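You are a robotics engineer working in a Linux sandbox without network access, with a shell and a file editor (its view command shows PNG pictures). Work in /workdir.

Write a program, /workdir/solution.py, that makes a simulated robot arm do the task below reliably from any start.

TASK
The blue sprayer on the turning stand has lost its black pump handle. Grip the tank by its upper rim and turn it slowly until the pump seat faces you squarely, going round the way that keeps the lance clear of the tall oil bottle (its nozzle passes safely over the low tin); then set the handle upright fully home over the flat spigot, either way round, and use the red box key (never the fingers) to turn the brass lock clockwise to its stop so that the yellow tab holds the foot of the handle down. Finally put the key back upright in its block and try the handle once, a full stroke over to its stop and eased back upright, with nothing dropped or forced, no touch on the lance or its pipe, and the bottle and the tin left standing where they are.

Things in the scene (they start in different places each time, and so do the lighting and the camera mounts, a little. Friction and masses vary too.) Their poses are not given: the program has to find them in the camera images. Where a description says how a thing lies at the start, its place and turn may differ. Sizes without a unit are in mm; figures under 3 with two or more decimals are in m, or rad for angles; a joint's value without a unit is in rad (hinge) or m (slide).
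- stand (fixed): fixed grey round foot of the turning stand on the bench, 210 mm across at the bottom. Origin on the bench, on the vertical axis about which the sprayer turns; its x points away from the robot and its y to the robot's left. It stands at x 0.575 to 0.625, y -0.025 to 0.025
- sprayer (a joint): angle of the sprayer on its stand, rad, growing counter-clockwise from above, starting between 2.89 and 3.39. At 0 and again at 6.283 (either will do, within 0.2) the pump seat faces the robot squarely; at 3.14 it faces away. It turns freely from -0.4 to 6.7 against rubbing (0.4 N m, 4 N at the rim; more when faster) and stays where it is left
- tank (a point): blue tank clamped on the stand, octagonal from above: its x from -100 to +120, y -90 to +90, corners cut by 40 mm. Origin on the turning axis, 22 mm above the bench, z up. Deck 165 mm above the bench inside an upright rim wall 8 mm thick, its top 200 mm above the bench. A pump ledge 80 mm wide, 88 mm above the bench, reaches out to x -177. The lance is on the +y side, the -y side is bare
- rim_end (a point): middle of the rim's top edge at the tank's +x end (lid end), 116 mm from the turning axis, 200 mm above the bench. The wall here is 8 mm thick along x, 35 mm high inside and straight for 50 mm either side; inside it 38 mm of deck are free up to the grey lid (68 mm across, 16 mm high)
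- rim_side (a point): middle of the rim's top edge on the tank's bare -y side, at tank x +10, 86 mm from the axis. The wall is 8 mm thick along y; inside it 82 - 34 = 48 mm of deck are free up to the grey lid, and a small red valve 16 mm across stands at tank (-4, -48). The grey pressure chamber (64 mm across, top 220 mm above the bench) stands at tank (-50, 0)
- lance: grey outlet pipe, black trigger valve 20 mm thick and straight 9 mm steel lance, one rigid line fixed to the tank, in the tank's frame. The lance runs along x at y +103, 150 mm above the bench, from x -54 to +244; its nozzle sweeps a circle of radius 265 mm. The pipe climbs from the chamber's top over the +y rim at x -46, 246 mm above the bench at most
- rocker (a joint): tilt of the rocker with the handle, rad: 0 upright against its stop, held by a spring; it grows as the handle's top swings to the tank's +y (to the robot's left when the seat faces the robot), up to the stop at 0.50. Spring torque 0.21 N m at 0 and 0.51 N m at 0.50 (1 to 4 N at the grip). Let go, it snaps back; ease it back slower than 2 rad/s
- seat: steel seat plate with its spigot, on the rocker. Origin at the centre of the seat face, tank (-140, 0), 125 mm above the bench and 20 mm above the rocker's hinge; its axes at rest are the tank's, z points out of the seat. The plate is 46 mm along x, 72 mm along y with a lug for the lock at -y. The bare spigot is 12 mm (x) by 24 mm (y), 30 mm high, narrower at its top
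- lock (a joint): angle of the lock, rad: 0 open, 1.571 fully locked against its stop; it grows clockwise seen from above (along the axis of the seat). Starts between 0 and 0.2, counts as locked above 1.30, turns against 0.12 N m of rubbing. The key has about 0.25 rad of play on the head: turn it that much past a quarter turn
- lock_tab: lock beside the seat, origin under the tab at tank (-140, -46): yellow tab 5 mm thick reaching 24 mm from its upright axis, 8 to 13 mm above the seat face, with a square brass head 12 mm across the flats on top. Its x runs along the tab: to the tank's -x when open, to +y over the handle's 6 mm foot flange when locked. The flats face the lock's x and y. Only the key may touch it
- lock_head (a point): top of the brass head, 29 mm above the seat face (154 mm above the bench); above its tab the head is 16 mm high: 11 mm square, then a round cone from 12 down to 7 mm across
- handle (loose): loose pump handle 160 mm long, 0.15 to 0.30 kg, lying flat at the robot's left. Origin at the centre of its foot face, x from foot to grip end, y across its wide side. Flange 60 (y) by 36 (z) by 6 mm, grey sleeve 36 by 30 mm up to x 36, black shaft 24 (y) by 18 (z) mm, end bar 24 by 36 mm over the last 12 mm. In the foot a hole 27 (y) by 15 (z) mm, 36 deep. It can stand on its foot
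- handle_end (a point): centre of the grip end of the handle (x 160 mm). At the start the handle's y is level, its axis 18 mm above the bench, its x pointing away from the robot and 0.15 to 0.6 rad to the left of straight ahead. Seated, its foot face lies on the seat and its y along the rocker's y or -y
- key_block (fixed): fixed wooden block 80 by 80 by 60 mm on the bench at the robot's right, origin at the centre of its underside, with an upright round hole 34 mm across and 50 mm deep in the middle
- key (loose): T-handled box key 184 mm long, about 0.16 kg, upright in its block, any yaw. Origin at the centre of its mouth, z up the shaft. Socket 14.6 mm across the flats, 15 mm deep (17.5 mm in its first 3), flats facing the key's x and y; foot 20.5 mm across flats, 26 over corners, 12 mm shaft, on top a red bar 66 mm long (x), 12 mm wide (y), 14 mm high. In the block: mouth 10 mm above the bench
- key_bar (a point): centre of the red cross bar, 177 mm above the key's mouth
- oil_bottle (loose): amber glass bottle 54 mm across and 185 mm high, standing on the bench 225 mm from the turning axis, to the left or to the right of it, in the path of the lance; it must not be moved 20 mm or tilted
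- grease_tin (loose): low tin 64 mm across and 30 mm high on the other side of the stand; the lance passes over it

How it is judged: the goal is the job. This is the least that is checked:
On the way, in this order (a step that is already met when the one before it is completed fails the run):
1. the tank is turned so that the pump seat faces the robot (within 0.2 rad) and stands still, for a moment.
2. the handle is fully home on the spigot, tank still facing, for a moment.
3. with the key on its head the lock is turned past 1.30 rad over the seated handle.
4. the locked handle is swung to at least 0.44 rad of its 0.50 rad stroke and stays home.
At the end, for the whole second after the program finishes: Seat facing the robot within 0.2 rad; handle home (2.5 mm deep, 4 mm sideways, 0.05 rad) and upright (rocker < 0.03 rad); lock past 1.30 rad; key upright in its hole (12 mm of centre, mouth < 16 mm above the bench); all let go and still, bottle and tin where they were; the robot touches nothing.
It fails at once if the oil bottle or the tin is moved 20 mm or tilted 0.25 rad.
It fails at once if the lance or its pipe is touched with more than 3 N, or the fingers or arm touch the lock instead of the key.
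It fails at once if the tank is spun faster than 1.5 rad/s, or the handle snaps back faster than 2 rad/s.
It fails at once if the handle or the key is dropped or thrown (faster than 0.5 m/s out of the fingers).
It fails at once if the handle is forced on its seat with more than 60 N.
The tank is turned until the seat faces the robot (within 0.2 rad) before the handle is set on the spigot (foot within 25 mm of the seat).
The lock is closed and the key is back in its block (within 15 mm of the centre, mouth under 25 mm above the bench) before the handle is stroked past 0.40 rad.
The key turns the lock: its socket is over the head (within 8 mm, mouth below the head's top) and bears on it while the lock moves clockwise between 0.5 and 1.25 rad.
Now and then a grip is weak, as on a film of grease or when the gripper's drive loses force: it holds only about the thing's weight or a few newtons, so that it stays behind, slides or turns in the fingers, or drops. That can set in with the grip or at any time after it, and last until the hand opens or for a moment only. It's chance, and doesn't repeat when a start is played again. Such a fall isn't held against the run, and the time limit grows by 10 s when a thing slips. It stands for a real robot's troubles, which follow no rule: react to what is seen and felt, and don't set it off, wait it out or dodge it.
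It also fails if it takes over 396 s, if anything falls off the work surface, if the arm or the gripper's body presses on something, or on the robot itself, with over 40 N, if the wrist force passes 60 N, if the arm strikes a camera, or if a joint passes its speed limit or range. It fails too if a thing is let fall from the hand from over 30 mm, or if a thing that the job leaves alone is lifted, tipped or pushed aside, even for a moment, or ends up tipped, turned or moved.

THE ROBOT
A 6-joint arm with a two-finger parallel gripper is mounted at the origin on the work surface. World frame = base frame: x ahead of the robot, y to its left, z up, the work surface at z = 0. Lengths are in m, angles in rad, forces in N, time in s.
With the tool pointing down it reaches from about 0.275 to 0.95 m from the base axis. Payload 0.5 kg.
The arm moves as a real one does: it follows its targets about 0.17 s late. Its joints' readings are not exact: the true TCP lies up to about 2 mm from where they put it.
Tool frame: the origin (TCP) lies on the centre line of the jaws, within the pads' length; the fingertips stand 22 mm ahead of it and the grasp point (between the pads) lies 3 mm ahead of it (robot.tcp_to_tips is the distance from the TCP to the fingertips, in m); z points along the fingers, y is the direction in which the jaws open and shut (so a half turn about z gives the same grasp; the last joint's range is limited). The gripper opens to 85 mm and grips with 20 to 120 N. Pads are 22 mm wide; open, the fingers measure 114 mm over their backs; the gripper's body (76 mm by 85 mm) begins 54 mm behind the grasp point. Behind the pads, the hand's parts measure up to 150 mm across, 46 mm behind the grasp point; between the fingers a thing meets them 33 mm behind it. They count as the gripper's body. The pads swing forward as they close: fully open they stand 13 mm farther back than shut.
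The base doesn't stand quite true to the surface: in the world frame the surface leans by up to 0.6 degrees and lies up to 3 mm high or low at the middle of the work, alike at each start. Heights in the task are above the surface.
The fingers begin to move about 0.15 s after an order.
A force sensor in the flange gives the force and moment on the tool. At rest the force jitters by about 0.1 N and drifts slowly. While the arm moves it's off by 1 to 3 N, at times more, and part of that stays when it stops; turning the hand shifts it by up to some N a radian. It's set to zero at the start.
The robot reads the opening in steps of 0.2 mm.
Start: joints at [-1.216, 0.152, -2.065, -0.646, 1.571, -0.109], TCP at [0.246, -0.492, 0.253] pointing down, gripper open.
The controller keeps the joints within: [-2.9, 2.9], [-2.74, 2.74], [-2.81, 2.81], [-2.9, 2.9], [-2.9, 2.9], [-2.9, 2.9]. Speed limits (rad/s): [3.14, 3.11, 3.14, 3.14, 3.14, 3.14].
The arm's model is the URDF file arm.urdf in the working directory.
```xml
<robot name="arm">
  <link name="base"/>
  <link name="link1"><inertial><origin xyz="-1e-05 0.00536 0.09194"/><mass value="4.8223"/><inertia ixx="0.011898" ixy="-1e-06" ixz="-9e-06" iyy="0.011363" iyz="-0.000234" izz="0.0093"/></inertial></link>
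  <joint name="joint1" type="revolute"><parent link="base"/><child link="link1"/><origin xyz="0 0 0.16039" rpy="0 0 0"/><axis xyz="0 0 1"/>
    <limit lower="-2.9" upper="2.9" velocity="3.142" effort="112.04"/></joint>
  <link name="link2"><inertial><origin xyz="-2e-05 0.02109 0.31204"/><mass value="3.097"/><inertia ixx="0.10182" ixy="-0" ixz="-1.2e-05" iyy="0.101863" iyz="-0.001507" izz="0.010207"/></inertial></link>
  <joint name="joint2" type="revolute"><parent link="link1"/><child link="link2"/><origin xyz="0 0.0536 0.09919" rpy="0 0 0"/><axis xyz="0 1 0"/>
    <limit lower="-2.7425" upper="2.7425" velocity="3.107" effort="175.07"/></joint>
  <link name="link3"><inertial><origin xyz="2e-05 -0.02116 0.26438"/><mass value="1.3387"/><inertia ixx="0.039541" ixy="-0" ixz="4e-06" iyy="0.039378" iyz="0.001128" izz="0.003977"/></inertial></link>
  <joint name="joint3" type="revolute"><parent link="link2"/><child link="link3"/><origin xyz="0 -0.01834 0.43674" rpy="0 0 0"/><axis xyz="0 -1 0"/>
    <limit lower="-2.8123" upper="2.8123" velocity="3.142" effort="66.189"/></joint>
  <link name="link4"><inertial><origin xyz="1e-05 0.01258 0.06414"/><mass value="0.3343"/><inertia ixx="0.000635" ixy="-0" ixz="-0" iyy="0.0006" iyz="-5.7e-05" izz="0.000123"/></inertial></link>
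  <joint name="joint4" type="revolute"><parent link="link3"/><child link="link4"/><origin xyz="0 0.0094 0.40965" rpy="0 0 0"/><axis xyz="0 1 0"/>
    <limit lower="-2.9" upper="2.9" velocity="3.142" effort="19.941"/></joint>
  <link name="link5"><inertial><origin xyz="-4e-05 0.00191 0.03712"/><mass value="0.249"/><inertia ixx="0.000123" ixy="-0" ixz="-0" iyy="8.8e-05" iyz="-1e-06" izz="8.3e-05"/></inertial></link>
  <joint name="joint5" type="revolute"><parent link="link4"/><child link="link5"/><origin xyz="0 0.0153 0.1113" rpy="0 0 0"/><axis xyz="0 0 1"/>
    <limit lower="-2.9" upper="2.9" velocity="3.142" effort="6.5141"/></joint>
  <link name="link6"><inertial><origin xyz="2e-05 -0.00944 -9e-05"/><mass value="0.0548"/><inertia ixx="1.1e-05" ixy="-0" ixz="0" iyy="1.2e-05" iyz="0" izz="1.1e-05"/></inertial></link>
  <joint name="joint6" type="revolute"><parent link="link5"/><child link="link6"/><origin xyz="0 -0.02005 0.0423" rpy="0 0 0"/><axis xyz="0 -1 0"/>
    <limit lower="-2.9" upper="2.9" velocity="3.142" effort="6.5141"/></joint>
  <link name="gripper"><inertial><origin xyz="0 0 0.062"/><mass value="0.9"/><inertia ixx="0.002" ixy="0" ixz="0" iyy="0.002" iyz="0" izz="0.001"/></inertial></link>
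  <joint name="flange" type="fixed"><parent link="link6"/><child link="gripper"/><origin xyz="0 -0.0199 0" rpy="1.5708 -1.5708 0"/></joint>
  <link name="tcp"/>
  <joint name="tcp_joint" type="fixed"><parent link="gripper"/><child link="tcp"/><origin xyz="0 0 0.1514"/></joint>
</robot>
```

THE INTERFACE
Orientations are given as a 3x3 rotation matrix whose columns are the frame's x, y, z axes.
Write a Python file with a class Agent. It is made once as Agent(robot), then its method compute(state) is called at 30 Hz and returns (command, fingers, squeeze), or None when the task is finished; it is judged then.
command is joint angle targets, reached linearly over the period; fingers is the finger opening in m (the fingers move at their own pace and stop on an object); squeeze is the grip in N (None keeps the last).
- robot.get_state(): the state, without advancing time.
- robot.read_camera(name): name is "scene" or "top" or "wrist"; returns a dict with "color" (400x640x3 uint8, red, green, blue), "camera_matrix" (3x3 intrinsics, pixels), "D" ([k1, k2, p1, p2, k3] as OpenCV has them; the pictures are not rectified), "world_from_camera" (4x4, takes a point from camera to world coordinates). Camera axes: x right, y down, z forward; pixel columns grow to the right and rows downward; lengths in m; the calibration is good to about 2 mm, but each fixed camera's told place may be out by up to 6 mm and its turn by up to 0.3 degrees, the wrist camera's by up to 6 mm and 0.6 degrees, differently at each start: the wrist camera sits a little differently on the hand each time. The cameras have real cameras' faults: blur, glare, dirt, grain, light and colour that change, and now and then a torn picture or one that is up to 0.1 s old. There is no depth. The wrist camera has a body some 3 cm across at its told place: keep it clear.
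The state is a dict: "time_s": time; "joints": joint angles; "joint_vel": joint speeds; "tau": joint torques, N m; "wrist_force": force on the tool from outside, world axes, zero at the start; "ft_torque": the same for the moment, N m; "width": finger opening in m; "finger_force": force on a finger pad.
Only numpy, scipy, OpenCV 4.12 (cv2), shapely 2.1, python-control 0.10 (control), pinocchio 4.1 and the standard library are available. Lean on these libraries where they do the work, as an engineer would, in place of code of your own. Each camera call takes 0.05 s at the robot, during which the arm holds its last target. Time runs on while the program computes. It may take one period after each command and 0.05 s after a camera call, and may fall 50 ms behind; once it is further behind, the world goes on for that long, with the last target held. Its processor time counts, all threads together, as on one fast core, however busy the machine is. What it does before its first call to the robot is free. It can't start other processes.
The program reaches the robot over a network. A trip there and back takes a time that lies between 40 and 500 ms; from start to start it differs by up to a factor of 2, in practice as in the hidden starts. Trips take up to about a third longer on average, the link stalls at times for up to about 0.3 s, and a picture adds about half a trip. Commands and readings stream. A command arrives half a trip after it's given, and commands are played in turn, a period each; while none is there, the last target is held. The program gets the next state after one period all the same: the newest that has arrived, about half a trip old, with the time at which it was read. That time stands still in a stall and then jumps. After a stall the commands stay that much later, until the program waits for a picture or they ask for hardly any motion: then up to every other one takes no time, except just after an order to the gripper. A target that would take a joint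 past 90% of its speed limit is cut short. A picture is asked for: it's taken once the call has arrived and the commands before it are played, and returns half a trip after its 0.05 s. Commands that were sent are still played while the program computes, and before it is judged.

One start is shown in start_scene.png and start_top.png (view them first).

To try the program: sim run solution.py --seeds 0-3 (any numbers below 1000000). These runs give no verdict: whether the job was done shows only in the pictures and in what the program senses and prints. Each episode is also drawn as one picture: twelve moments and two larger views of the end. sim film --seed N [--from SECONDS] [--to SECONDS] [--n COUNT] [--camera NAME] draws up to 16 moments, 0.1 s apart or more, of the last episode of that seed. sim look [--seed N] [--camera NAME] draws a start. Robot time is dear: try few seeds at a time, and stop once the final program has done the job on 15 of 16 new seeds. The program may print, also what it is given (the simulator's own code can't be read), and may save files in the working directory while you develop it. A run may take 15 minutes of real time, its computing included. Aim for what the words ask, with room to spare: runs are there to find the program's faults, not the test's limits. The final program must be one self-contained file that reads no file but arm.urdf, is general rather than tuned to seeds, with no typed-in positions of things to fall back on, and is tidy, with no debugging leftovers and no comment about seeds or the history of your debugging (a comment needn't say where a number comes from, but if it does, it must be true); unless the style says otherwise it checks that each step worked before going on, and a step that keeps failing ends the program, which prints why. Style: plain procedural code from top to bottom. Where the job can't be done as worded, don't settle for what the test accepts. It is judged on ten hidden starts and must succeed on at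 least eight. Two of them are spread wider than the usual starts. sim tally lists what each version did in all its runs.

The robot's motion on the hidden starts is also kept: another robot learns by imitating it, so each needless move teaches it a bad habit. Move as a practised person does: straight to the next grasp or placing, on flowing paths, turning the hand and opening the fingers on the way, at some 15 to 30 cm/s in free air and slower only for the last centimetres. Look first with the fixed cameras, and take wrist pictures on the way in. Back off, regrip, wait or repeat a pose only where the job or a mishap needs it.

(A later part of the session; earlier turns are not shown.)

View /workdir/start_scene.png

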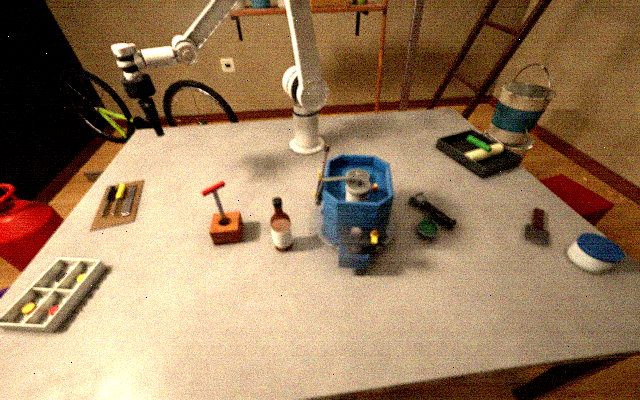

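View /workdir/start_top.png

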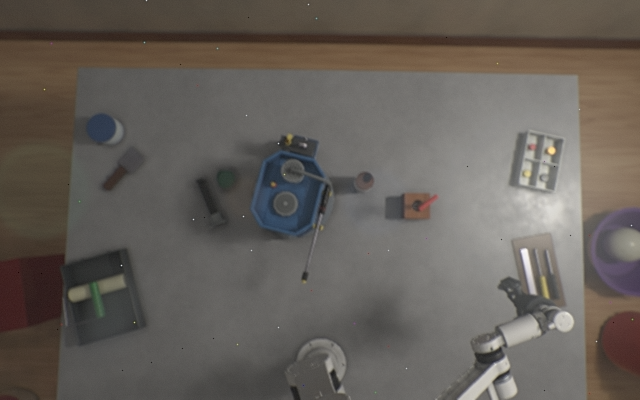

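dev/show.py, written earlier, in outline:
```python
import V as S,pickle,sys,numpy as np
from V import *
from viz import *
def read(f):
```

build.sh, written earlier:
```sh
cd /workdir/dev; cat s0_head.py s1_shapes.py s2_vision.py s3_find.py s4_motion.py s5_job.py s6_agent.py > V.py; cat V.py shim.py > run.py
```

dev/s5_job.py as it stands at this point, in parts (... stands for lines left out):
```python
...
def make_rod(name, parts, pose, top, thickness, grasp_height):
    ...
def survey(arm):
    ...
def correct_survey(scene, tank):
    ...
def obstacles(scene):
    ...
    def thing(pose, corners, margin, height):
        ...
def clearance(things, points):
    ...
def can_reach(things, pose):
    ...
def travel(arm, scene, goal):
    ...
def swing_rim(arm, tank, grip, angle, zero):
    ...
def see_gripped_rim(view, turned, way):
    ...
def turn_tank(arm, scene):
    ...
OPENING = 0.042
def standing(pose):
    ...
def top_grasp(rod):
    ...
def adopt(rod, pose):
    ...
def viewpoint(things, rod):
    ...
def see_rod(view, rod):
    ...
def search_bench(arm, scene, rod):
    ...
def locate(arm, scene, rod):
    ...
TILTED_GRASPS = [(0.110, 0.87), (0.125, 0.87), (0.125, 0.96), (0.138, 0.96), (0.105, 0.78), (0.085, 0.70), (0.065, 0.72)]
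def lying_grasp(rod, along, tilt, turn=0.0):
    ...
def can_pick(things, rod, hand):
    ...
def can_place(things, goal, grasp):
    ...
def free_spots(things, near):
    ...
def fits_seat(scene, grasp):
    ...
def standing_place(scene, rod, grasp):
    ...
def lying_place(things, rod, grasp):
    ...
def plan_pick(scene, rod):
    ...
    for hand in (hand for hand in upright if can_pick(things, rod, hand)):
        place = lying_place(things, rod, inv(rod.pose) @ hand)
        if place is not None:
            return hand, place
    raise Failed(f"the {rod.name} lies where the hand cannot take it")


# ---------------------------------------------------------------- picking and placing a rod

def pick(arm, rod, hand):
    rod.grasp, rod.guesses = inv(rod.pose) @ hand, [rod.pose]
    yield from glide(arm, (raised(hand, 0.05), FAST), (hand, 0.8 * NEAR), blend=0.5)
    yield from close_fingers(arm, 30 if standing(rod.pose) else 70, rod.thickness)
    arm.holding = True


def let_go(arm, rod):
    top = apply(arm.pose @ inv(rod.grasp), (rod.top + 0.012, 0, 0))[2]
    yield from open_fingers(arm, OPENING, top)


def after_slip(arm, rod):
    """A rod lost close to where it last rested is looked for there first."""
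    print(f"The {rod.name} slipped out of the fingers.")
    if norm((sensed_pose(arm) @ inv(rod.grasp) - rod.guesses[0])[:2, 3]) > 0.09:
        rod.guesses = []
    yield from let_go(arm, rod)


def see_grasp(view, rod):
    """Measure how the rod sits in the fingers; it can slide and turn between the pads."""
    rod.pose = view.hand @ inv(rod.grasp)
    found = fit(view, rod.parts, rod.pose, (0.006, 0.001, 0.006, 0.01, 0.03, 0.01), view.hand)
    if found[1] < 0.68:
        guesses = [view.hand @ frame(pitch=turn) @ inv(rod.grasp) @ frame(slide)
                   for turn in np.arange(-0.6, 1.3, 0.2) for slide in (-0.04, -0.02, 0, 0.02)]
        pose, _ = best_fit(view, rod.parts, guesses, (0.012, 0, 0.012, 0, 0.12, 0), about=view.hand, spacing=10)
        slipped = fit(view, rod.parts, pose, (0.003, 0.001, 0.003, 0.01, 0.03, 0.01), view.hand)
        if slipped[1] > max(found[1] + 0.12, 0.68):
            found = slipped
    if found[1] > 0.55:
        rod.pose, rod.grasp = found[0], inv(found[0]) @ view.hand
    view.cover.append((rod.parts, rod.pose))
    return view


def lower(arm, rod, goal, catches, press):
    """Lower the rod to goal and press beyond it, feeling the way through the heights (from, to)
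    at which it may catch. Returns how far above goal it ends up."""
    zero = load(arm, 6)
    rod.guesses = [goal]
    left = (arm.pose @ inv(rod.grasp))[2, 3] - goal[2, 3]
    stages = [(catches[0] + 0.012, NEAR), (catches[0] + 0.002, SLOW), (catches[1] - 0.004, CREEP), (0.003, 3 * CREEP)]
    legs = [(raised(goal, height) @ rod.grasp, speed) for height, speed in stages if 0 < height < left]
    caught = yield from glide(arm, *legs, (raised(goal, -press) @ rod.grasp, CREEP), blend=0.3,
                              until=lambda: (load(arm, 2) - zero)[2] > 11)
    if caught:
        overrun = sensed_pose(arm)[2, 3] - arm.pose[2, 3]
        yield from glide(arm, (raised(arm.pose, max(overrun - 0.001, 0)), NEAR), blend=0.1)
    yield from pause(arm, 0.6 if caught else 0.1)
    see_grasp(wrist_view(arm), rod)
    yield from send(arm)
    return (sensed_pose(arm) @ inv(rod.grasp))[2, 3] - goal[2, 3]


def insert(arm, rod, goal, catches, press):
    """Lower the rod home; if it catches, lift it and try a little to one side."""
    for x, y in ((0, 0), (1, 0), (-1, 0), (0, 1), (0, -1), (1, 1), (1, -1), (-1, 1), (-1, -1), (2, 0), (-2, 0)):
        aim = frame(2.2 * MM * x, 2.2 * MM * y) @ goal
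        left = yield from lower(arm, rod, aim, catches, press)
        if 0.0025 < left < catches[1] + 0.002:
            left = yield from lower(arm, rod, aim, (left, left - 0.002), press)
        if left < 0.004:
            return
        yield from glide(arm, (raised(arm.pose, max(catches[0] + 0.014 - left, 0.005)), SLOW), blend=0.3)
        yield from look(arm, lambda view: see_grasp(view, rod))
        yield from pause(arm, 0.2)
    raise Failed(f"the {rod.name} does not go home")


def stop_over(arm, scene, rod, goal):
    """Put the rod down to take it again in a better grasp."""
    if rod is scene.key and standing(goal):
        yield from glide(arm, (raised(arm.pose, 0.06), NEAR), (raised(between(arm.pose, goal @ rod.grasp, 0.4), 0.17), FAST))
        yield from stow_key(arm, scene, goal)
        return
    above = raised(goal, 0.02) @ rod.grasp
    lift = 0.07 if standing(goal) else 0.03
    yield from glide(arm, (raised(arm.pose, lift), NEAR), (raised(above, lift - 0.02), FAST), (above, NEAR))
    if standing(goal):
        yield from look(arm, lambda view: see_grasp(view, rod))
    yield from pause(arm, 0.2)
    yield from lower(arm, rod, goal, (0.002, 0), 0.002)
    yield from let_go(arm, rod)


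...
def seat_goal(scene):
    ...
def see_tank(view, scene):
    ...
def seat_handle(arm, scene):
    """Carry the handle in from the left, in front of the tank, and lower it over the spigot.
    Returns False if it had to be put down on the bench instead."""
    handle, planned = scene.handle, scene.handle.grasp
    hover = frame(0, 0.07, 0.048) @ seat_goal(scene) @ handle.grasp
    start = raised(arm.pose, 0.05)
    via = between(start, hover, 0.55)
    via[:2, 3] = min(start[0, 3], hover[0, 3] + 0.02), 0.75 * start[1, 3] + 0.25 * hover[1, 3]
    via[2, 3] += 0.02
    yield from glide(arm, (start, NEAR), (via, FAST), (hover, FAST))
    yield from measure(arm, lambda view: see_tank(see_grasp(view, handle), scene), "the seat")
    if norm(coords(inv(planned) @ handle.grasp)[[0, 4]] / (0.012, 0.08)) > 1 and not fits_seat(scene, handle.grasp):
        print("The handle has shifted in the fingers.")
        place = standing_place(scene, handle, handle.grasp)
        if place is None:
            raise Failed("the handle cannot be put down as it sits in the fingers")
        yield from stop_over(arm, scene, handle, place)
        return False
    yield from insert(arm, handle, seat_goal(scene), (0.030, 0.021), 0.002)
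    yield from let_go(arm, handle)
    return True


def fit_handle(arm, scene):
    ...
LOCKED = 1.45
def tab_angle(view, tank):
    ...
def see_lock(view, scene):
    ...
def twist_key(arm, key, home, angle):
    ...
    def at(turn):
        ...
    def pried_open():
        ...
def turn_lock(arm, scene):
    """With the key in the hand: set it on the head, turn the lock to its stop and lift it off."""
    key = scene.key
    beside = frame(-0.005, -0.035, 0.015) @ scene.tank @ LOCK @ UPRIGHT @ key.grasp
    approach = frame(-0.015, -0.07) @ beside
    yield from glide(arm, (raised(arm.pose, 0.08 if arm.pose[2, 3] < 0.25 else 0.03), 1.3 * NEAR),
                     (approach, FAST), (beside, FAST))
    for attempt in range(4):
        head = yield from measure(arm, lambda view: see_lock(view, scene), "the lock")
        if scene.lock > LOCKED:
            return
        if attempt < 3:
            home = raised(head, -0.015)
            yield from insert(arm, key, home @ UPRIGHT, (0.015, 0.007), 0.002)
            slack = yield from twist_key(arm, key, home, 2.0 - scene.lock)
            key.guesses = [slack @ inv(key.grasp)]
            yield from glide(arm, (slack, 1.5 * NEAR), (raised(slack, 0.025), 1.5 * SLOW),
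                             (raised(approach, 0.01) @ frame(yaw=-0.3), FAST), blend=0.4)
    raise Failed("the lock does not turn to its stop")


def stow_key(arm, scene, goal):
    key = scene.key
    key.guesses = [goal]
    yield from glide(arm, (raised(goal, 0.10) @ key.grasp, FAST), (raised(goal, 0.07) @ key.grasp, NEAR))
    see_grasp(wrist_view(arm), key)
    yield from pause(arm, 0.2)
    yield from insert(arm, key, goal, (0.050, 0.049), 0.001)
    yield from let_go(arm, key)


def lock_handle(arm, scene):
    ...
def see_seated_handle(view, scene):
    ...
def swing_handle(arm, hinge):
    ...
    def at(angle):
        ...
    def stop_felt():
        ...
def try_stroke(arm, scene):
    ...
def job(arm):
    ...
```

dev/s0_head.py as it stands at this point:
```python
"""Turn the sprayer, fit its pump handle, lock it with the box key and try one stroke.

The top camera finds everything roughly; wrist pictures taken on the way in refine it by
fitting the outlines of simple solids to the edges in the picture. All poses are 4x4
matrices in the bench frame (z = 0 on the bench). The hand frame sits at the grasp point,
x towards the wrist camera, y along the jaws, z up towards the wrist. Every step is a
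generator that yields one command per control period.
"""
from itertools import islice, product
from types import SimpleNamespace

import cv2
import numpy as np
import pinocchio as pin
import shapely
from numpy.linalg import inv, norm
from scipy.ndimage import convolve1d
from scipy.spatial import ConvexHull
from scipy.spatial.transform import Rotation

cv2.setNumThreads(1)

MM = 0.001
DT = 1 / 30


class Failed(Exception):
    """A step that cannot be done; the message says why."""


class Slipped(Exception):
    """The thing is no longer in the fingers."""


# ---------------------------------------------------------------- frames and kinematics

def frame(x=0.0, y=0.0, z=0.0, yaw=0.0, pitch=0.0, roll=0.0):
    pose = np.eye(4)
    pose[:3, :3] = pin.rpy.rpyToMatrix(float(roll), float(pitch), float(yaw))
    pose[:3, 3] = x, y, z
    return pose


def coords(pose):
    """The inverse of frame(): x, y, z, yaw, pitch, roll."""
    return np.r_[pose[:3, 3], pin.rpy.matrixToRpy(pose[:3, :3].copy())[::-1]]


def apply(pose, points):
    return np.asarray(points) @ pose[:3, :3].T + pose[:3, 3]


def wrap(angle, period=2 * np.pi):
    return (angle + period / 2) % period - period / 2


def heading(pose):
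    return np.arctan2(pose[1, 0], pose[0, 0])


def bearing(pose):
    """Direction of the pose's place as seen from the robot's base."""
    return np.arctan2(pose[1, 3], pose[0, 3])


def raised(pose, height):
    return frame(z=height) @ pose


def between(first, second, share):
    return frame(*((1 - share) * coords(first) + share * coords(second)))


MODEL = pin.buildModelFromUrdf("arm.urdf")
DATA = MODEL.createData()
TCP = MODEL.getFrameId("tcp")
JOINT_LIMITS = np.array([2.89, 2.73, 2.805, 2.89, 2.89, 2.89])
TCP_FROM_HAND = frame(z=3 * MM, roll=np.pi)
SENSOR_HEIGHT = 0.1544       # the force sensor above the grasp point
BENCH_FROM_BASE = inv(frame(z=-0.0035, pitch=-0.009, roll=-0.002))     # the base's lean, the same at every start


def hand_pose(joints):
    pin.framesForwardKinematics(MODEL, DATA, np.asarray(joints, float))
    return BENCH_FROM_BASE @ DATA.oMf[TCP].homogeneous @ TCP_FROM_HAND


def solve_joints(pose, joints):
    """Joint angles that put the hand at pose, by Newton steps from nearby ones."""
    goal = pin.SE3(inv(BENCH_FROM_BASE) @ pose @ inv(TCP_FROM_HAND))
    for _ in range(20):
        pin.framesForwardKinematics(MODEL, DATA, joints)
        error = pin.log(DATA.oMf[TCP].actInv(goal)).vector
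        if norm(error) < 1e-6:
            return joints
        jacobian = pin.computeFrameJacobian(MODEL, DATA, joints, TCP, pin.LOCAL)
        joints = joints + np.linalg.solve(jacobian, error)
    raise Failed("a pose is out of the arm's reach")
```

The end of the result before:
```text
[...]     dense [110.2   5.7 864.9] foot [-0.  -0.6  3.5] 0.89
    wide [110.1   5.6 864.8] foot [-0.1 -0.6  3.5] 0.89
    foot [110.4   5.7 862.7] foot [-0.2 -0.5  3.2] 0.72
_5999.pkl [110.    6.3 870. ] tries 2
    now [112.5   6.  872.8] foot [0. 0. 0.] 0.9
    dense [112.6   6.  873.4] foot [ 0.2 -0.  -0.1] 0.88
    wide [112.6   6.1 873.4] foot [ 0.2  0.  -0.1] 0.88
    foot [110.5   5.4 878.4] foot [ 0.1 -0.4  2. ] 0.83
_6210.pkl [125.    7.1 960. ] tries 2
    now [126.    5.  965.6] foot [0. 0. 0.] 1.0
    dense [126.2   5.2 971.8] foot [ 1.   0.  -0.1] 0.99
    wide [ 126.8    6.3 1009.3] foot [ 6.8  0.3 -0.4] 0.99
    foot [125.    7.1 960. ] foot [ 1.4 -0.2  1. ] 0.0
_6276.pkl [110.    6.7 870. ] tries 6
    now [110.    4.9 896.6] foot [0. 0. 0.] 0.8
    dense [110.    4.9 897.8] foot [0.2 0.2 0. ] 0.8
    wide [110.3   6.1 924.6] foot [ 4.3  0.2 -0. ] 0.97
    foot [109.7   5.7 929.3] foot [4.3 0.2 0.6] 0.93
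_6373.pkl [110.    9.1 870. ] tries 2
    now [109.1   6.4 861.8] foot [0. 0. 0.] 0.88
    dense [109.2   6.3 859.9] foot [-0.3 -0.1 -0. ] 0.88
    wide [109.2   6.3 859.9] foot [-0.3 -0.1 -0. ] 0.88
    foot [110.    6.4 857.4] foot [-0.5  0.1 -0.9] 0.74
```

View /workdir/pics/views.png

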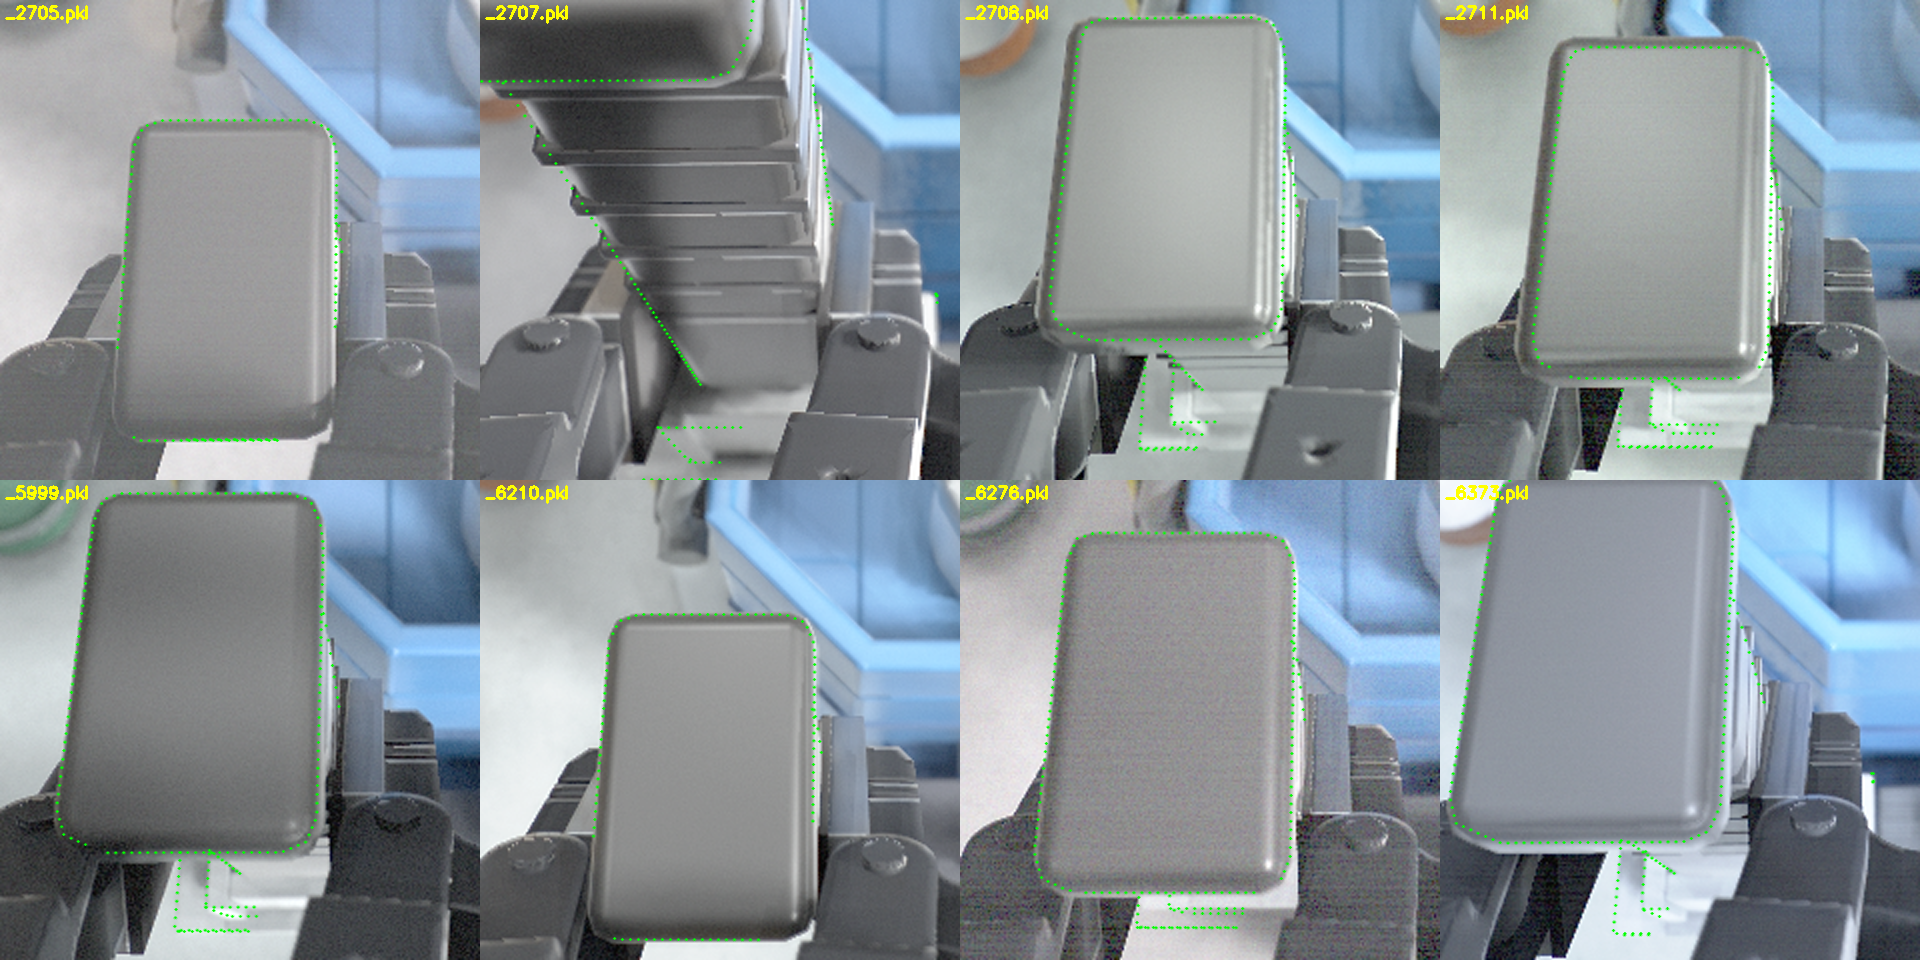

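```bash
cd /workdir/dev; cat > t24.py <<'E'
from show import *
import glob,time
np.set_printoptions(suppress=True,linewidth=220)
fs=sorted(glob.glob('../data/r_*'))[-int(sys.argv[1]):]
for fn in fs:
    L=read(fn); V_={x[1]:x for x in L if x[0]=='view'}
    ys=[x for x in L if x[0]=='fit' and x[9] is not None and x[5] is not None and np.allclose(x[5],x[9]) and x[4][0]==0.006]
    print(fn[-9:])
    for y in ys:
        x=V_[y[1]]; v=make_view(x[3],x[4]); v.cover=y[8]
        parts=HANDLE if len(y[2])==4 else KEY
        s='  %5.1f %s g%s'%(x[2],'H' if parts is HANDLE else 'K',(coords(inv(y[3])@y[9])*1e3).round()[[0,2,4]])
        s+=' old %s %.2f'%((coords(inv(y[7][0])@y[9])*1e3).round()[[0,2,4]],y[7][1])
        for name,sp in (('T',(0.003, 0.001, 0.004, 0.01, 0.02, 0.01)),('W',(0.008, 0.001, 0.008, 0.01, 0.08, 0.01))):
            t=time.time();p,q=fit(v,parts,y[3],sp,y[9],3)
            s+=' | %s %s %s %.2f'%(name,(coords(inv(p)@y[9])*1e3).round()[[0,2,4]],((p-y[7][0])[:3,3]*1e3).round(1),q)
        print(s)
print(time.time()-t)
E
python t24.py 8
```

```text
_2705.pkl
   24.0 H g[125.   7. 960.] old [126.   5. 944.] 0.88 | T [126.   5. 961.] [ 2.6  0.  -0.2] 0.91 | W [126.   5. 944.] [-0.  0. -0.] 0.93
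   27.4 H g[126.   5. 944.] old [127.   5. 949.] 0.91 | T [127.   5. 949.] [ 0.   0.3 -0.7] 0.98 | W [127.   4. 899.] [-7.4 -0.5 -0.4] 0.86
   29.0 H g[127.   5. 949.] old [128.   6. 950.] 0.99 | T [128.   6. 950.] [ 0.  0. -0.] 0.98 | W [127.   5. 915.] [-5.3 -0.1  0.2] 0.92
   32.8 H g[128.   6. 950.] old [127.   6. 951.] 0.99 | T [126.   6. 952.] [-0.  -0.3  1. ] 0.95 | W [127.   6. 951.] [ 0. -0.  0.] 0.99
   35.6 H g[127.   6. 951.] old [127.   6. 953.] 0.98 | T [126.   6. 954.] [ 0.  -0.1  0.6] 0.95 | W [127.   6. 953.] [ 0.   0.1 -0.1] 0.99
   44.1 K g[ 172.    0. 1571.] old [ 170.   -1. 1570.] 0.90 | T [ 170.   -1. 1570.] [-0.1  0.1 -0. ] 0.89 | W [ 169.   -0. 1556.] [ 2.8 -0.3  0.7] 0.89
   48.3 K g[ 170.   -1. 1570.] old [ 169.   -0. 1566.] 0.90 | T [ 169.   -0. 1566.] [ 0.  -0.3  0. ] 0.88 | W [ 169.   -0. 1566.] [ 0.1 -0.3  0.2] 0.87
   50.7 K g[ 169.   -0. 1566.] old [ 169.   -0. 1564.] 0.86 | T [ 169.   -0. 1565.] [ 0.  -0.1  0. ] 0.85 | W [ 169.   -0. 1564.] [-0.  -0.1  0.1] 0.83
   56.3 K g[ 169.   -0. 1564.] old [ 169.   -0. 1561.] 0.88 | T [ 168.   -0. 1561.] [ 0.  -0.1  0. ] 0.89 | W [ 168.   -0. 1564.] [ 2.8 -1.3  0.1] 0.90
   58.4 K g[ 169.   -0. 1561.] old [ 169.   -0. 1563.] 0.88 | T [ 169.   -0. 1563.] [-0.  -0.  -0.1] 0.88 | W [ 169.   -0. 1563.] [ 0.  -0.  -0.2] 0.88
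   63.0 K g[ 169.   -0. 1563.] old [ 170.   -1. 1552.] 0.86 | T [ 169.   -4. 1569.] [0.3 0.2 0.7] 0.85 | W [ 170.   -1. 1551.] [-0.2  0.2  0.1] 0.87
_2707.pkl
   24.6 H g[ 65.   8. 720.] old [ 65.   6. 718.] 0.74 | T [ 65.   6. 727.] [0.3 0.2 0.8] 0.72 | W [ 65.   6. 727.] [0.3 0.2 0.8] 0.73
   29.7 H g[ 65.   6. 718.] old [ 65.   6. 714.] 0.70 | T [ 65.   6. 714.] [ 0.  -0.1 -0. ] 0.71 | W [ 64.   6. 716.] [-0.2  0.2  1. ] 0.75
   39.1 K g[ 172.    0. 1571.] old [ 182.    1. 1551.] 0.87 | T [ 181.    1. 1552.] [0.  0.2 1.1] 0.84 | W [ 185.   -0. 1549.] [-0.4  0.2 -2.3] 0.88
   43.6 K g[ 182.    1. 1551.] old [ 184.    0. 1566.] 0.92 | T [ 184.    0. 1566.] [-0.1  0.  -0.3] 0.89 | W [ 184.    0. 1566.] [-0.2  0.1 -0.7] 0.89
   49.3 K g[ 184.    0. 1566.] old [ 185.   -0. 1548.] 0.89 | T [ 185.   -0. 1549.] [-0.1  0.  -0.1] 0.88 | W [ 186.   -0. 1547.] [-0.   0.  -0.9] 0.90
   51.7 K g[ 185.   -0. 1548.] old [ 186.   -0. 1546.] 0.93 | T [ 186.   -0. 1545.] [ 0.1 -0.1 -0.1] 0.91 | W [ 186.   -1. 1545.] [-0.  -0.  -0.5] 0.91
   56.4 K g[ 186.   -0. 1546.] old [ 186.   -0. 1557.] 0.82 | T [ 186.   -0. 1556.] [0. 0. 0.] 0.81 | W [ 186.   -0. 1559.] [-0.4  0.3 -0.1] 0.81
_2708.pkl
   25.2 H g[110.   7. 870.] old [114.   7. 861.] 0.82 | T [114.   7. 861.] [-0.   0.   0.4] 0.85 | W [114.   7. 861.] [-0.  0. -0.] 0.83
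   30.2 H g[114.   7. 861.] old [112.   7. 850.] 0.83 | T [112.   6. 857.] [0.1 0.  0.4] 0.86 | W [118.  10. 829.] [ 0.3  1.2 -6.4] 0.82
   31.4 H g[112.   7. 850.] old [111.   6. 836.] 0.88 | T [111.   6. 836.] [-0.  0.  0.] 0.87 | W [111.   6. 836.] [-0.1  0.   0. ] 0.88
   41.0 K g[ 172.    0. 1571.] old [ 170.   -0. 1557.] 0.89 | T [ 170.   -0. 1557.] [-0.   0.1  0.1] 0.88 | W [ 170.   -0. 1557.] [0.1 0.1 0.5] 0.89
   45.1 K g[ 170.   -0. 1557.] old [ 167.   -0. 1554.] 0.89 | T [ 167.   -1. 1554.] [-0.2  0.  -0.5] 0.91 | W [ 166.   -0. 1555.] [ 0.1 -0.   0.8] 0.91
   50.8 K g[ 167.   -0. 1554.] old [ 175.    1. 1564.] 0.71 | T [ 175.    1. 1565.] [ 0.6 -0.1  0.7] 0.71 | W [ 178.   -0. 1510.] [-10.3   3.7  -2. ] 0.94
   53.3 K g[ 175.    1. 1564.] old [ 178.    0. 1542.] 0.87 | T [ 178.    0. 1557.] [ 2.7 -0.7 -0.1] 0.91 | W [ 179.   -0. 1557.] [ 2.4 -0.7 -1.2] 0.89
   58.0 K g[ 178.    0. 1542.] old [ 178.   -0. 1527.] 0.80 | T [ 179.   -1. 1530.] [ 0.4 -0.3 -0.3] 0.78 | W [ 179.   -1. 1526.] [-0.3  0.1 -0.4] 0.78
_2711.pkl
   24.4 H g[110.   8. 870.] old [114.   6. 863.] 0.79 | T [110.   6. 865.] [-0.1 -0.5  3.6] 0.88 | W [114.   6. 863.] [ 0.   0.1 -0. ] 0.79
   30.2 H g[114.   6. 863.] old [110.   6. 862.] 0.92 | T [110.   6. 862.] [ 0.1 -0.  -0.1] 0.90 | W [110.   6. 862.] [ 0. -0. -0.] 0.91
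   38.7 K g[ 172.   -0. 1571.] old [ 170.    0. 1564.] 0.88 | T [ 170.    0. 1564.] [ 0.1  0.2 -0. ] 0.90 | W [ 169.    0. 1564.] [0.3 0.1 1. ] 0.91
   42.6 K g[ 170.    0. 1564.] old [ 170.   -0. 1568.] 0.94 | T [ 170.   -0. 1568.] [-0.  -0.   0.1] 0.92 | W [ 170.    0. 1568.] [-0.1 -0.   0.2] 0.92
   48.3 K g[ 170.   -0. 1568.] old [ 170.    0. 1564.] 0.88 | T [ 170.    0. 1563.] [ 0.1 -0.   0.1] 0.92 | W [ 169.    0. 1564.] [-2.1  1.   0.7] 0.90
   50.5 K g[ 170.    0. 1564.] old [ 170.    0. 1562.] 0.91 | T [ 170.    0. 1561.] [ 0.1 -0.  -0. ] 0.88 | W [ 170.    0. 1561.] [ 0.1 -0.  -0.1] 0.88
   55.0 K g[ 170.    0. 1562.] old [ 170.    0. 1563.] 0.84 | T [ 170.   -0. 1562.] [-0.1 -0.1 -0.1] 0.86 | W [ 170.   -0. 1561.] [-0.4 -0.  -0.1] 0.82
_5999.pkl
   24.3 H g[110.   6. 870.] old [112.   6. 873.] 0.90 | T [113.   6. 874.] [ 0.2 -0.  -0.1] 0.88 | W [113.   6. 874.] [ 0.2 -0.  -0.1] 0.88
   29.1 H g[112.   6. 873.] old [112.   6. 862.] 0.90 | T [112.   6. 862.] [ 0.   0.1 -0. ] 0.88 | W [112.   6. 862.] [-0.   0.1  0. ] 0.88
   38.0 K g[ 172.    0. 1571.] old [ 171.    0. 1570.] 0.88 | T [ 171.    0. 1569.] [-0.1  0.   0.1] 0.88 | W [ 171.    0. 1558.] [-2.2  0.4 -0. ] 0.88
   42.1 K g[ 171.    0. 1570.] old [ 171.    0. 1567.] 0.87 | T [ 171.    0. 1568.] [0.1 0.  0. ] 0.90 | W [ 171.    0. 1568.] [0.1 0.  0.1] 0.90
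   47.7 K g[ 171.    0. 1567.] old [ 171.    0. 1569.] 0.90 | T [ 171.    0. 1568.] [-0.1  0.1  0. ] 0.90 | W [ 171.    0. 1568.] [-0.1  0.1  0.1] 0.90
   50.1 K g[ 171.    0. 1569.] old [ 171.    0. 1570.] 0.90 | T [ 171.    0. 1569.] [-0.  0.  0.] 0.90 | W [ 171.    0. 1569.] [-0.1  0.  -0.3] 0.88
   54.6 K g[ 171.    0. 1570.] old [ 171.    0. 1556.] 0.81 | T [ 171.    0. 1555.] [-0.1  0.2  0. ] 0.83 | W [ 171.    0. 1553.] [-0.4  0.3  0.1] 0.84
_6210.pkl
   25.2 H g[125.   7. 960.] old [126.   5. 966.] 1.00 | T [126.   5. 965.] [-0. -0. -0.] 0.99 | W [ 127.    6. 1009.] [ 6.7  0.2 -0.4] 0.99
   30.3 H g[126.   5. 966.] old [126.   5. 969.] 1.00 | T [126.   5. 969.] [-0.  0. -0.] 1.00 | W [ 127.    6. 1007.] [ 5.9  0.2 -0.3] 0.99
   40.6 K g[ 172.    0. 1571.] old [ 171.   -1. 1569.] 0.90 | T [ 171.   -1. 1557.] [ 2.3 -0.2 -0.1] 0.87 | W [ 171.   -1. 1555.] [ 2.6 -0.2 -0.1] 0.90
   44.7 K g[ 171.   -1. 1569.] old [ 171.   -1. 1567.] 0.90 | T [ 171.   -1. 1568.] [ 0.1 -0.1 -0. ] 0.88 | W [ 171.   -1. 1567.] [ 0.  -0.  -0.1] 0.89
   50.6 K g[ 171.   -1. 1567.] old [ 170.   -1. 1564.] 0.93 | T [ 170.   -1. 1563.] [-0.1 -0.1 -0.3] 0.90 | W [ 170.   -1. 1563.] [ 0.1 -0.1 -0.2] 0.89
   53.5 K g[ 170.   -1. 1564.] old [ 171.   -1. 1568.] 0.87 | T [ 171.   -1. 1562.] [ 2.  -1.  -0.1] 0.94 | W [ 171.   -1. 1561.] [ 2.  -1.  -0.4] 0.93
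   58.2 K g[ 171.   -1. 1568.] old [ 171.   -1. 1559.] 0.79 | T [ 171.   -1. 1558.] [-0.1 -0.  -0. ] 0.80 | W [ 171.   -1. 1555.] [-0.7  0.2 -0.1] 0.78
_6276.pkl
   24.5 H g[110.   7. 870.] old [110.   5. 897.] 0.80 | T [110.   5. 897.] [ 0.1  0.1 -0. ] 0.79 | W [110.   6. 925.] [ 4.3  0.1 -0. ] 0.96
   28.3 H g[110.   5. 897.] old [110.   6. 899.] 0.89 | T [110.   6. 899.] [-0. -0.  0.] 0.89 | W [110.   6. 899.] [0. 0. 0.] 0.89
   29.9 H g[110.   6. 899.] old [111.   6. 897.] 0.86 | T [111.   6. 897.] [-0.  -0.   0.1] 0.89 | W [111.   6. 897.] [-0.  -0.   0.1] 0.89
   33.5 H g[111.   6. 897.] old [111.   6. 884.] 0.90 | T [111.   6. 884.] [ 0.   0.  -0.1] 0.88 | W [111.   6. 883.] [-0.  0. -0.] 0.87
   35.2 H g[111.   6. 884.] old [111.   6. 883.] 0.89 | T [111.   6. 883.] [ 0. -0. -0.] 0.89 | W [111.   6. 883.] [ 0. -0. -0.] 0.89
   39.7 H g[111.   6. 883.] old [110.   5. 853.] 0.88 | T [111.   6. 877.] [ 3.6  0.2 -0.3] 0.87 | W [110.   5. 853.] [-0.1  0.1  0. ] 0.89
   49.0 K g[ 172.    0. 1571.] old [ 174.   -1. 1564.] 0.92 | T [ 174.   -0. 1565.] [0.  0.1 0.5] 0.87 | W [ 175.   -1. 1547.] [ 3.  -0.2 -0.3] 0.89
   53.8 K g[ 174.   -1. 1564.] old [ 174.   -0. 1566.] 0.85 | T [ 174.   -0. 1563.] [ 0.5 -0.2  0. ] 0.87 | W [ 174.   -0. 1561.] [ 1.  -0.4  0.1] 0.88
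   55.4 K g[ 174.   -0. 1566.] old [ 174.   -0. 1568.] 0.89 | T [ 174.   -0. 1569.] [ 0.3 -0.  -0.1] 0.90 | W [ 174.   -0. 1569.] [ 0.3 -0.  -0.1] 0.90
   61.0 K g[ 174.   -0. 1568.] old [ 174.   -0. 1567.] 0.91 | T [ 174.   -0. 1561.] [ 2.3 -1.  -0. ] 0.94 | W [ 174.   -0. 1561.] [ 2.4 -0.9 -0.1] 0.94
   63.5 K g[ 174.   -0. 1567.] old [ 175.   -1. 1568.] 0.87 | T [ 175.   -1. 1568.] [-0.   0.  -0.1] 0.89 | W [ 175.   -1. 1558.] [ 2.6 -1.2 -0.3] 0.91
   68.1 K g[ 175.   -1. 1568.] old [ 176.   -1. 1558.] 0.76 | T [ 175.   -1. 1552.] [-1.   0.3  0.2] 0.74 | W [ 175.   -1. 1545.] [-2.   0.8  0.2] 0.80
_6373.pkl
   24.1 H g[110.   9. 870.] old [109.   6. 862.] 0.88 | T [109.   6. 861.] [-0.1 -0.  -0. ] 0.87 | W [109.   6. 860.] [-0.3 -0.1 -0. ] 0.88
   29.0 H g[109.   6. 862.] old [109.   6. 854.] 0.91 | T [109.   6. 854.] [0.1 0.1 0. ] 0.91 | W [109.   6. 854.] [ 0.   0.1 -0. ] 0.91
   38.2 K g[ 172.   -0. 1571.] old [ 169.    2. 1563.] 0.88 | T [ 169.    2. 1564.] [ 0.1  0.1 -0.3] 0.87 | W [ 167.    2. 1561.] [-0.1  0.2  1.1] 0.85
   42.4 K g[ 169.    2. 1563.] old [ 168.    3. 1568.] 0.84 | T [ 168.    3. 1568.] [-0.  -0.1  0.1] 0.88 | W [ 168.    3. 1567.] [ 0.  -0.1  0.2] 0.87
   44.1 K g[ 168.    3. 1568.] old [ 168.    3. 1563.] 0.93 | T [ 168.    3. 1563.] [ 0.  0. -0.] 0.94 | W [ 168.    3. 1563.] [0.  0.  0.1] 0.93
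   49.7 K g[ 168.    3. 1563.] old [ 168.    3. 1561.] 0.87 | T [ 167.    2. 1554.] [-1.1  0.7  0.1] 0.86 | W [ 167.    3. 1554.] [-1.1  0.7  0.2] 0.86
   52.1 K g[ 168.    3. 1561.] old [ 168.    3. 1566.] 0.89 | T [ 168.    2. 1557.] [-2.   1.1  0.1] 0.88 | W [ 168.    3. 1565.] [ 0.  -0.1 -0.1] 0.92
   56.6 K g[ 168.    3. 1566.] old [ 168.    2. 1557.] 0.82 | T [ 168.    2. 1558.] [ 0.2 -0.1  0. ] 0.81 | W [ 168.    2. 1542.] [-2.3  1.3  0.4] 0.80
0.05227828025817871
```

```bash
cd /workdir/dev; python - <<'E'
s=open('s5_job.py').read()
old=s[s.index('def see_grasp'):s.index('def stop_over')]
new='''def see_grasp(view, rod):
    """Measure how the rod sits in the fingers; it can slide and turn between the pads."""
    def refine(guess, slide, turn):
        return fit(view, rod.parts, guess, (slide, 0.001, slide, 0.01, turn, 0.01), view.hand, spacing=3)

    rod.pose = view.hand @ inv(rod.grasp)
    found = refine(rod.pose, 0.004, 0.025)
    if found[1] < 0.86:
        found = max(found, refine(rod.pose, 0.009, 0.08), key=lambda other: other[1] + 0.08 * (other is found))
    if found[1] < 0.68:
        guesses = [view.hand @ frame(pitch=turn) @ inv(rod.grasp) @ frame(slide)
                   for turn in np.arange(-0.6, 1.3, 0.2) for slide in (-0.04, -0.02, 0, 0.02)]
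        rough, _ = best_fit(view, rod.parts, guesses, (0.012, 0, 0.012, 0, 0.12, 0), about=view.hand, spacing=10)
        slipped = refine(rough, 0.003, 0.03)
        if slipped[1] > max(found[1] + 0.12, 0.68):
            found = slipped
    if found[1] > 0.55:
        rod.pose, rod.grasp = found[0], inv(found[0]) @ view.hand
    view.cover.append((rod.parts, rod.pose))
    return view


def lower(arm, rod, goal, way):
    """Lower the rod to goal and press a little beyond it, feeling the way past the heights
    at which it may catch. Returns how far above goal it ends up."""
    zero = load(arm, 6)
    rod.guesses = [goal]
    left = (arm.pose @ inv(rod.grasp))[2, 3] - goal[2, 3]
    stages = [(way.first + 0.012, NEAR), (way.first + 0.002, SLOW), (way.last - 0.004, CREEP), (0.003, 3 * CREEP)]
    legs = [(raised(goal, height) @ rod.grasp, speed) for height, speed in stages if 0 < height < left]
    caught = yield from glide(arm, *legs, (raised(goal, -way.press) @ rod.grasp, CREEP), blend=0.3,
                              until=lambda: (load(arm, 2) - zero)[2] > 11)
    if caught:
        overrun = sensed_pose(arm)[2, 3] - arm.pose[2, 3]
        yield from glide(arm, (raised(arm.pose, max(overrun - 0.001, 0)), NEAR), blend=0.1)
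    yield from pause(arm, 0.6 if caught else 0.1)
    see_grasp(wrist_view(arm), rod)
    yield from send(arm)
    return (sensed_pose(arm) @ inv(rod.grasp))[2, 3] - goal[2, 3]


def insert(arm, rod, goal, way):
    """Lower the rod home; if it catches, lift it and try a little to one side."""
    for x, y in ((0, 0), (1, 0), (-1, 0), (0, 1), (0, -1), (1, 1), (1, -1), (-1, 1), (-1, -1), (2, 0), (-2, 0)):
        aim = frame(2.2 * MM * x, 2.2 * MM * y) @ goal
        left = yield from lower(arm, rod, aim, way)
        if way.home < left < way.last + 0.002:
            left = yield from lower(arm, rod, aim, way._replace(first=left, last=left - 0.002))
        if left < way.home:
            return
        yield from glide(arm, (raised(arm.pose, max(way.first + 0.014 - left, 0.005)), SLOW), blend=0.3)
        yield from look(arm, lambda view: see_grasp(view, rod))
        yield from pause(arm, 0.2)
    raise Failed(f"the {rod.name} does not go home")


'''
s=s.replace(old,new)
s=s.replace('''# ---------------------------------------------------------------- picking and placing a rod
''','''# ---------------------------------------------------------------- picking and placing a rod

# A way in: the heights of the first and last edge on which a rod may catch, how far to press
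# beyond the goal, and the measured height below which the rod counts as home.
Way = namedtuple("Way", "first last press home")
OVER_SPIGOT = Way(0.030, 0.021, 0.002, 0.005)
OVER_HEAD = Way(0.015, 0.007, 0.002, 0.0035)
INTO_BLOCK = Way(0.050, 0.049, 0.001, 0.005)
ONTO_BENCH = Way(0.002, 0.000, 0.002, 0.005)

''')
s=s.replace('goal, (0.002, 0), 0.002)','goal, ONTO_BENCH)').replace('(0.030, 0.021), 0.002)','OVER_SPIGOT)').replace('(0.015, 0.007), 0.002)','OVER_HEAD)').replace('(0.050, 0.049), 0.001)','INTO_BLOCK)')
s=s.replace('''        found = max(found, refine(rod.pose, 0.009, 0.08), key=lambda other: other[1] + 0.08 * (other is found))
''','''        shifted = refine(rod.pose, 0.009, 0.08)
        if shifted[1] > found[1] + 0.08:
            found = shifted
''')
open('s5_job.py','w').write(s)
h=open('s0_head.py').read().replace('from itertools','from collections import namedtuple\nfrom itertools'); open('s0_head.py','w').write(h)
E
cat > inject.py <<'E'


# ---- dev fault injection: FAULTS maps (rod, nth pick) -> (trigger, delay, seconds open)
_picks = {}; _armed = [None]; _pk0 = pick; _tw = twist_key; _sr0 = swing_rim
def pick(arm, rod, hand):
    yield from _pk0(arm, rod, hand)
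    n = _picks[rod.name] = _picks.get(rod.name, 0) + 1
    P('picked', rod.name, n, arm.state['width'] * 1e3)
    f = FAULTS.get((rod.name, n))
    _armed[0] = None if f is None else dict(trigger=f[0], delay=f[1], hold=f[2], gap=rod.thickness + f[3], tick=0 if f[0] == 'pick' else None)
def twist_key(arm, *a):
    r = yield from _tw(arm, *a)
    if _armed[0] and _armed[0]['trigger'] == 'twisted': _armed[0]['tick'] = 0
    return r
def swing_rim(arm, *a):
    n = _picks['rim'] = _picks.get('rim', 0) + 1
    f = FAULTS.get(('rim', n))
    if f: _armed[0] = dict(trigger='', delay=f[1], hold=f[2], gap=0.008 + f[3], tick=0)
    r = yield from _sr0(arm, *a); _armed[0] = None
    return r
_B = Agent
class Agent(_B):
    def compute(self, state):
        r = _B.compute(self, state); f = _armed[0]
        if r is not None and f and f['tick'] is not None:
            f['tick'] += 1; t = f['tick'] * DT - f['delay']
            if 0 <= t < f['hold']:
                if t < DT: P('INJECT', f, self.arm.pose[:3, 3])
                return r[0], f['gap'], r[2]
        return r
E
sh build.sh
mk(){ (cat run.py; echo "FAULTS = $2"; cat inject.py) > inj_$1.py; }
mk a "{('handle',1):('pick',0,1.0,.006),('key',1):('pick',0,1.0,.006),('key',2):('twisted',0.5,1.2,.006)}"
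mk b "{('handle',1):('pick',0.8,0.6,.006),('key',1):('pick',1.5,0.5,.006)}"
cd ..; (sim run dev/inj_a.py --seeds 20 > /tmp/a.txt 2>&1 &  sim run dev/inj_b.py --seeds 21 > /tmp/b.txt 2>&1; wait); cat /tmp/a.txt /tmp/b.txt
```

```text
seed 20: ran (114.48 s, 3.01 s of it while the program computed)
  peaks (forces smoothed over 0.04 s; joint_speed as a share of its limit): {'wrist_N': 29.86, 'joint_speed': 0.82}
  printed:
    LOG /workdir/data/r_1799219000_14891.pkl
     13.9 turned [ 0.58  0.03 -0.  ] 0.81
     18.0 plan handle q 0.83 [0.32 0.37 0.02] [0.11 0.87] None
     21.0 picked handle 1 24.1
    The handle slipped out of the fingers.
     25.1 plan handle q 0.88 [0.32 0.37 0.02] [0.11 0.87] None
     28.2 picked handle 2 23.9
     36.6 lower handle -0.46 [-0.3  0.2  8.4]
     39.7 plan key q 0.94 [ 0.35 -0.3   0.01] [0.17 1.57] None
     42.4 picked key 1 11.6
    The key slipped out of the fingers.
     46.4 plan key q 0.95 [ 0.35 -0.3   0.01] [0.17 1.57] None
     49.0 picked key 2 11.8
     51.5 lock 0.02 0.72 tank -0.
     56.0 lower key 0.22 [-3.3 -0.1  8. ]
     59.2 INJECT {'trigger': 'twisted', 'delay': 0.5, 'hold': 1.2, 'gap': 0.018000000000000002, 'tick': 15} [ 0.43 -0.01  0.31]
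     59.2 INJECT {'trigger': 'twisted', 'delay': 0.5, 'hold': 1.2, 'gap': 0.018000000000000002, 'tick': 16} [ 0.43 -0.01  0.31]
    The key slipped out of the fingers.
     64.5 search 1 [ 0.45 -0.06  0.01] [-0.1  -1.   -0.02]
     68.5 plan key q 0.71 [ 0.45 -0.06  0.01] [ 0.08 -0.  ] [ 0.45 -0.24  0.01]
     71.6 picked key 3 11.8
     74.9 grasp key [0. 0. 0. 0. 0. 0.] 0.5
     76.1 lower key -0.13 [-16.5  10.6  25. ]
     78.1 plan key q 0.61 [ 0.46 -0.23  0.01] [0.11 0.  ] [ 0.35 -0.3   0.01]
     81.1 picked key 4 12.
     84.4 grasp key [-3.9 -3.5 -1.6 10.3 -5.9  8.5] 0.83
     89.6 lower key -0.77 [ 0.48 -0.38  0.66]
     97.5 search 1 [ 0.26 -0.26  0.01] [ 0.69 -0.72 -0.02]
    107.0 search 1 [ 0.27 -0.25  0.01] [ 0.66 -0.75 -0.02]
    Stopped: the key cannot be found on the bench.
seed 20 drawn, picture: /workdir/pics/film_48_20.png
1 run
seed 21: ran (104.23 s, 2.55 s of it while the program computed)
  peaks (forces smoothed over 0.04 s; joint_speed as a share of its limit): {'wrist_N': 34.32, 'joint_speed': 0.77}
  printed:
    LOG /workdir/data/r_1799219000_14890.pkl
     14.3 turned [0.62 0.02 0.01] 0.92
     17.7 plan handle q 0.79 [0.49 0.28 0.02] [0.08 0.  ] [0.5  0.27 0.02]
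     20.9 picked handle 1 23.9
     21.7 INJECT {'trigger': 'pick', 'delay': 0.8, 'hold': 0.6, 'gap': 0.03, 'tick': 24} [0.57 0.31 0.05]
     21.8 INJECT {'trigger': 'pick', 'delay': 0.8, 'hold': 0.6, 'gap': 0.03, 'tick': 25} [0.57 0.31 0.05]
     23.8 grasp handle [ 5.  -0.4 -4.8  2.5 -6.   0.7] 0.83
     24.4 lower handle 11.3 [ 0.16  1.34 -1.13]
     26.4 plan handle q 0.82 [0.5  0.27 0.02] [0.11 0.87] None
     29.6 picked handle 2 23.9
     37.9 lower handle -0.25 [-0.6 -0.6 10.3]
     41.6 plan key q 0.92 [ 0.43 -0.47  0.01] [0.17 1.57] None
     44.3 picked key 1 12.
     45.8 INJECT {'trigger': 'pick', 'delay': 1.5, 'hold': 0.5, 'gap': 0.018000000000000002, 'tick': 45} [ 0.44 -0.3   0.3 ]
     45.8 INJECT {'trigger': 'pick', 'delay': 1.5, 'hold': 0.5, 'gap': 0.018000000000000002, 'tick': 46} [ 0.44 -0.29  0.3 ]
    The key slipped out of the fingers.
     50.3 search 1 [ 0.46 -0.24  0.01] [ 0.03  1.   -0.02]
     54.4 plan key q 0.92 [ 0.45 -0.24  0.01] [0.08 0.  ] [ 0.45 -0.24  0.01]
     57.5 picked key 2 12.9
     61.8 lower key 0.44 [-11.9   7.4  20.8]
     63.8 plan key q 0.62 [ 0.46 -0.23  0.01] [0.11 0.  ] [ 0.43 -0.47  0.01]
     66.9 picked key 3 11.8
     70.2 grasp key [-4.2 -3.4 -1.4 12.9 -6.1 14.6] 0.95
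     75.4 lower key -0.16 [-1.1  0.5  5.5]
     84.4 search 1 [ 0.36 -0.44  0.01] [ 0.73 -0.68 -0.02]
     95.7 search 1 [ 0.35 -0.45  0.01] [ 0.78 -0.62 -0.02]
    Stopped: the key cannot be found on the bench.
seed 21 drawn, picture: /workdir/pics/film_49_21.png
1 run
```

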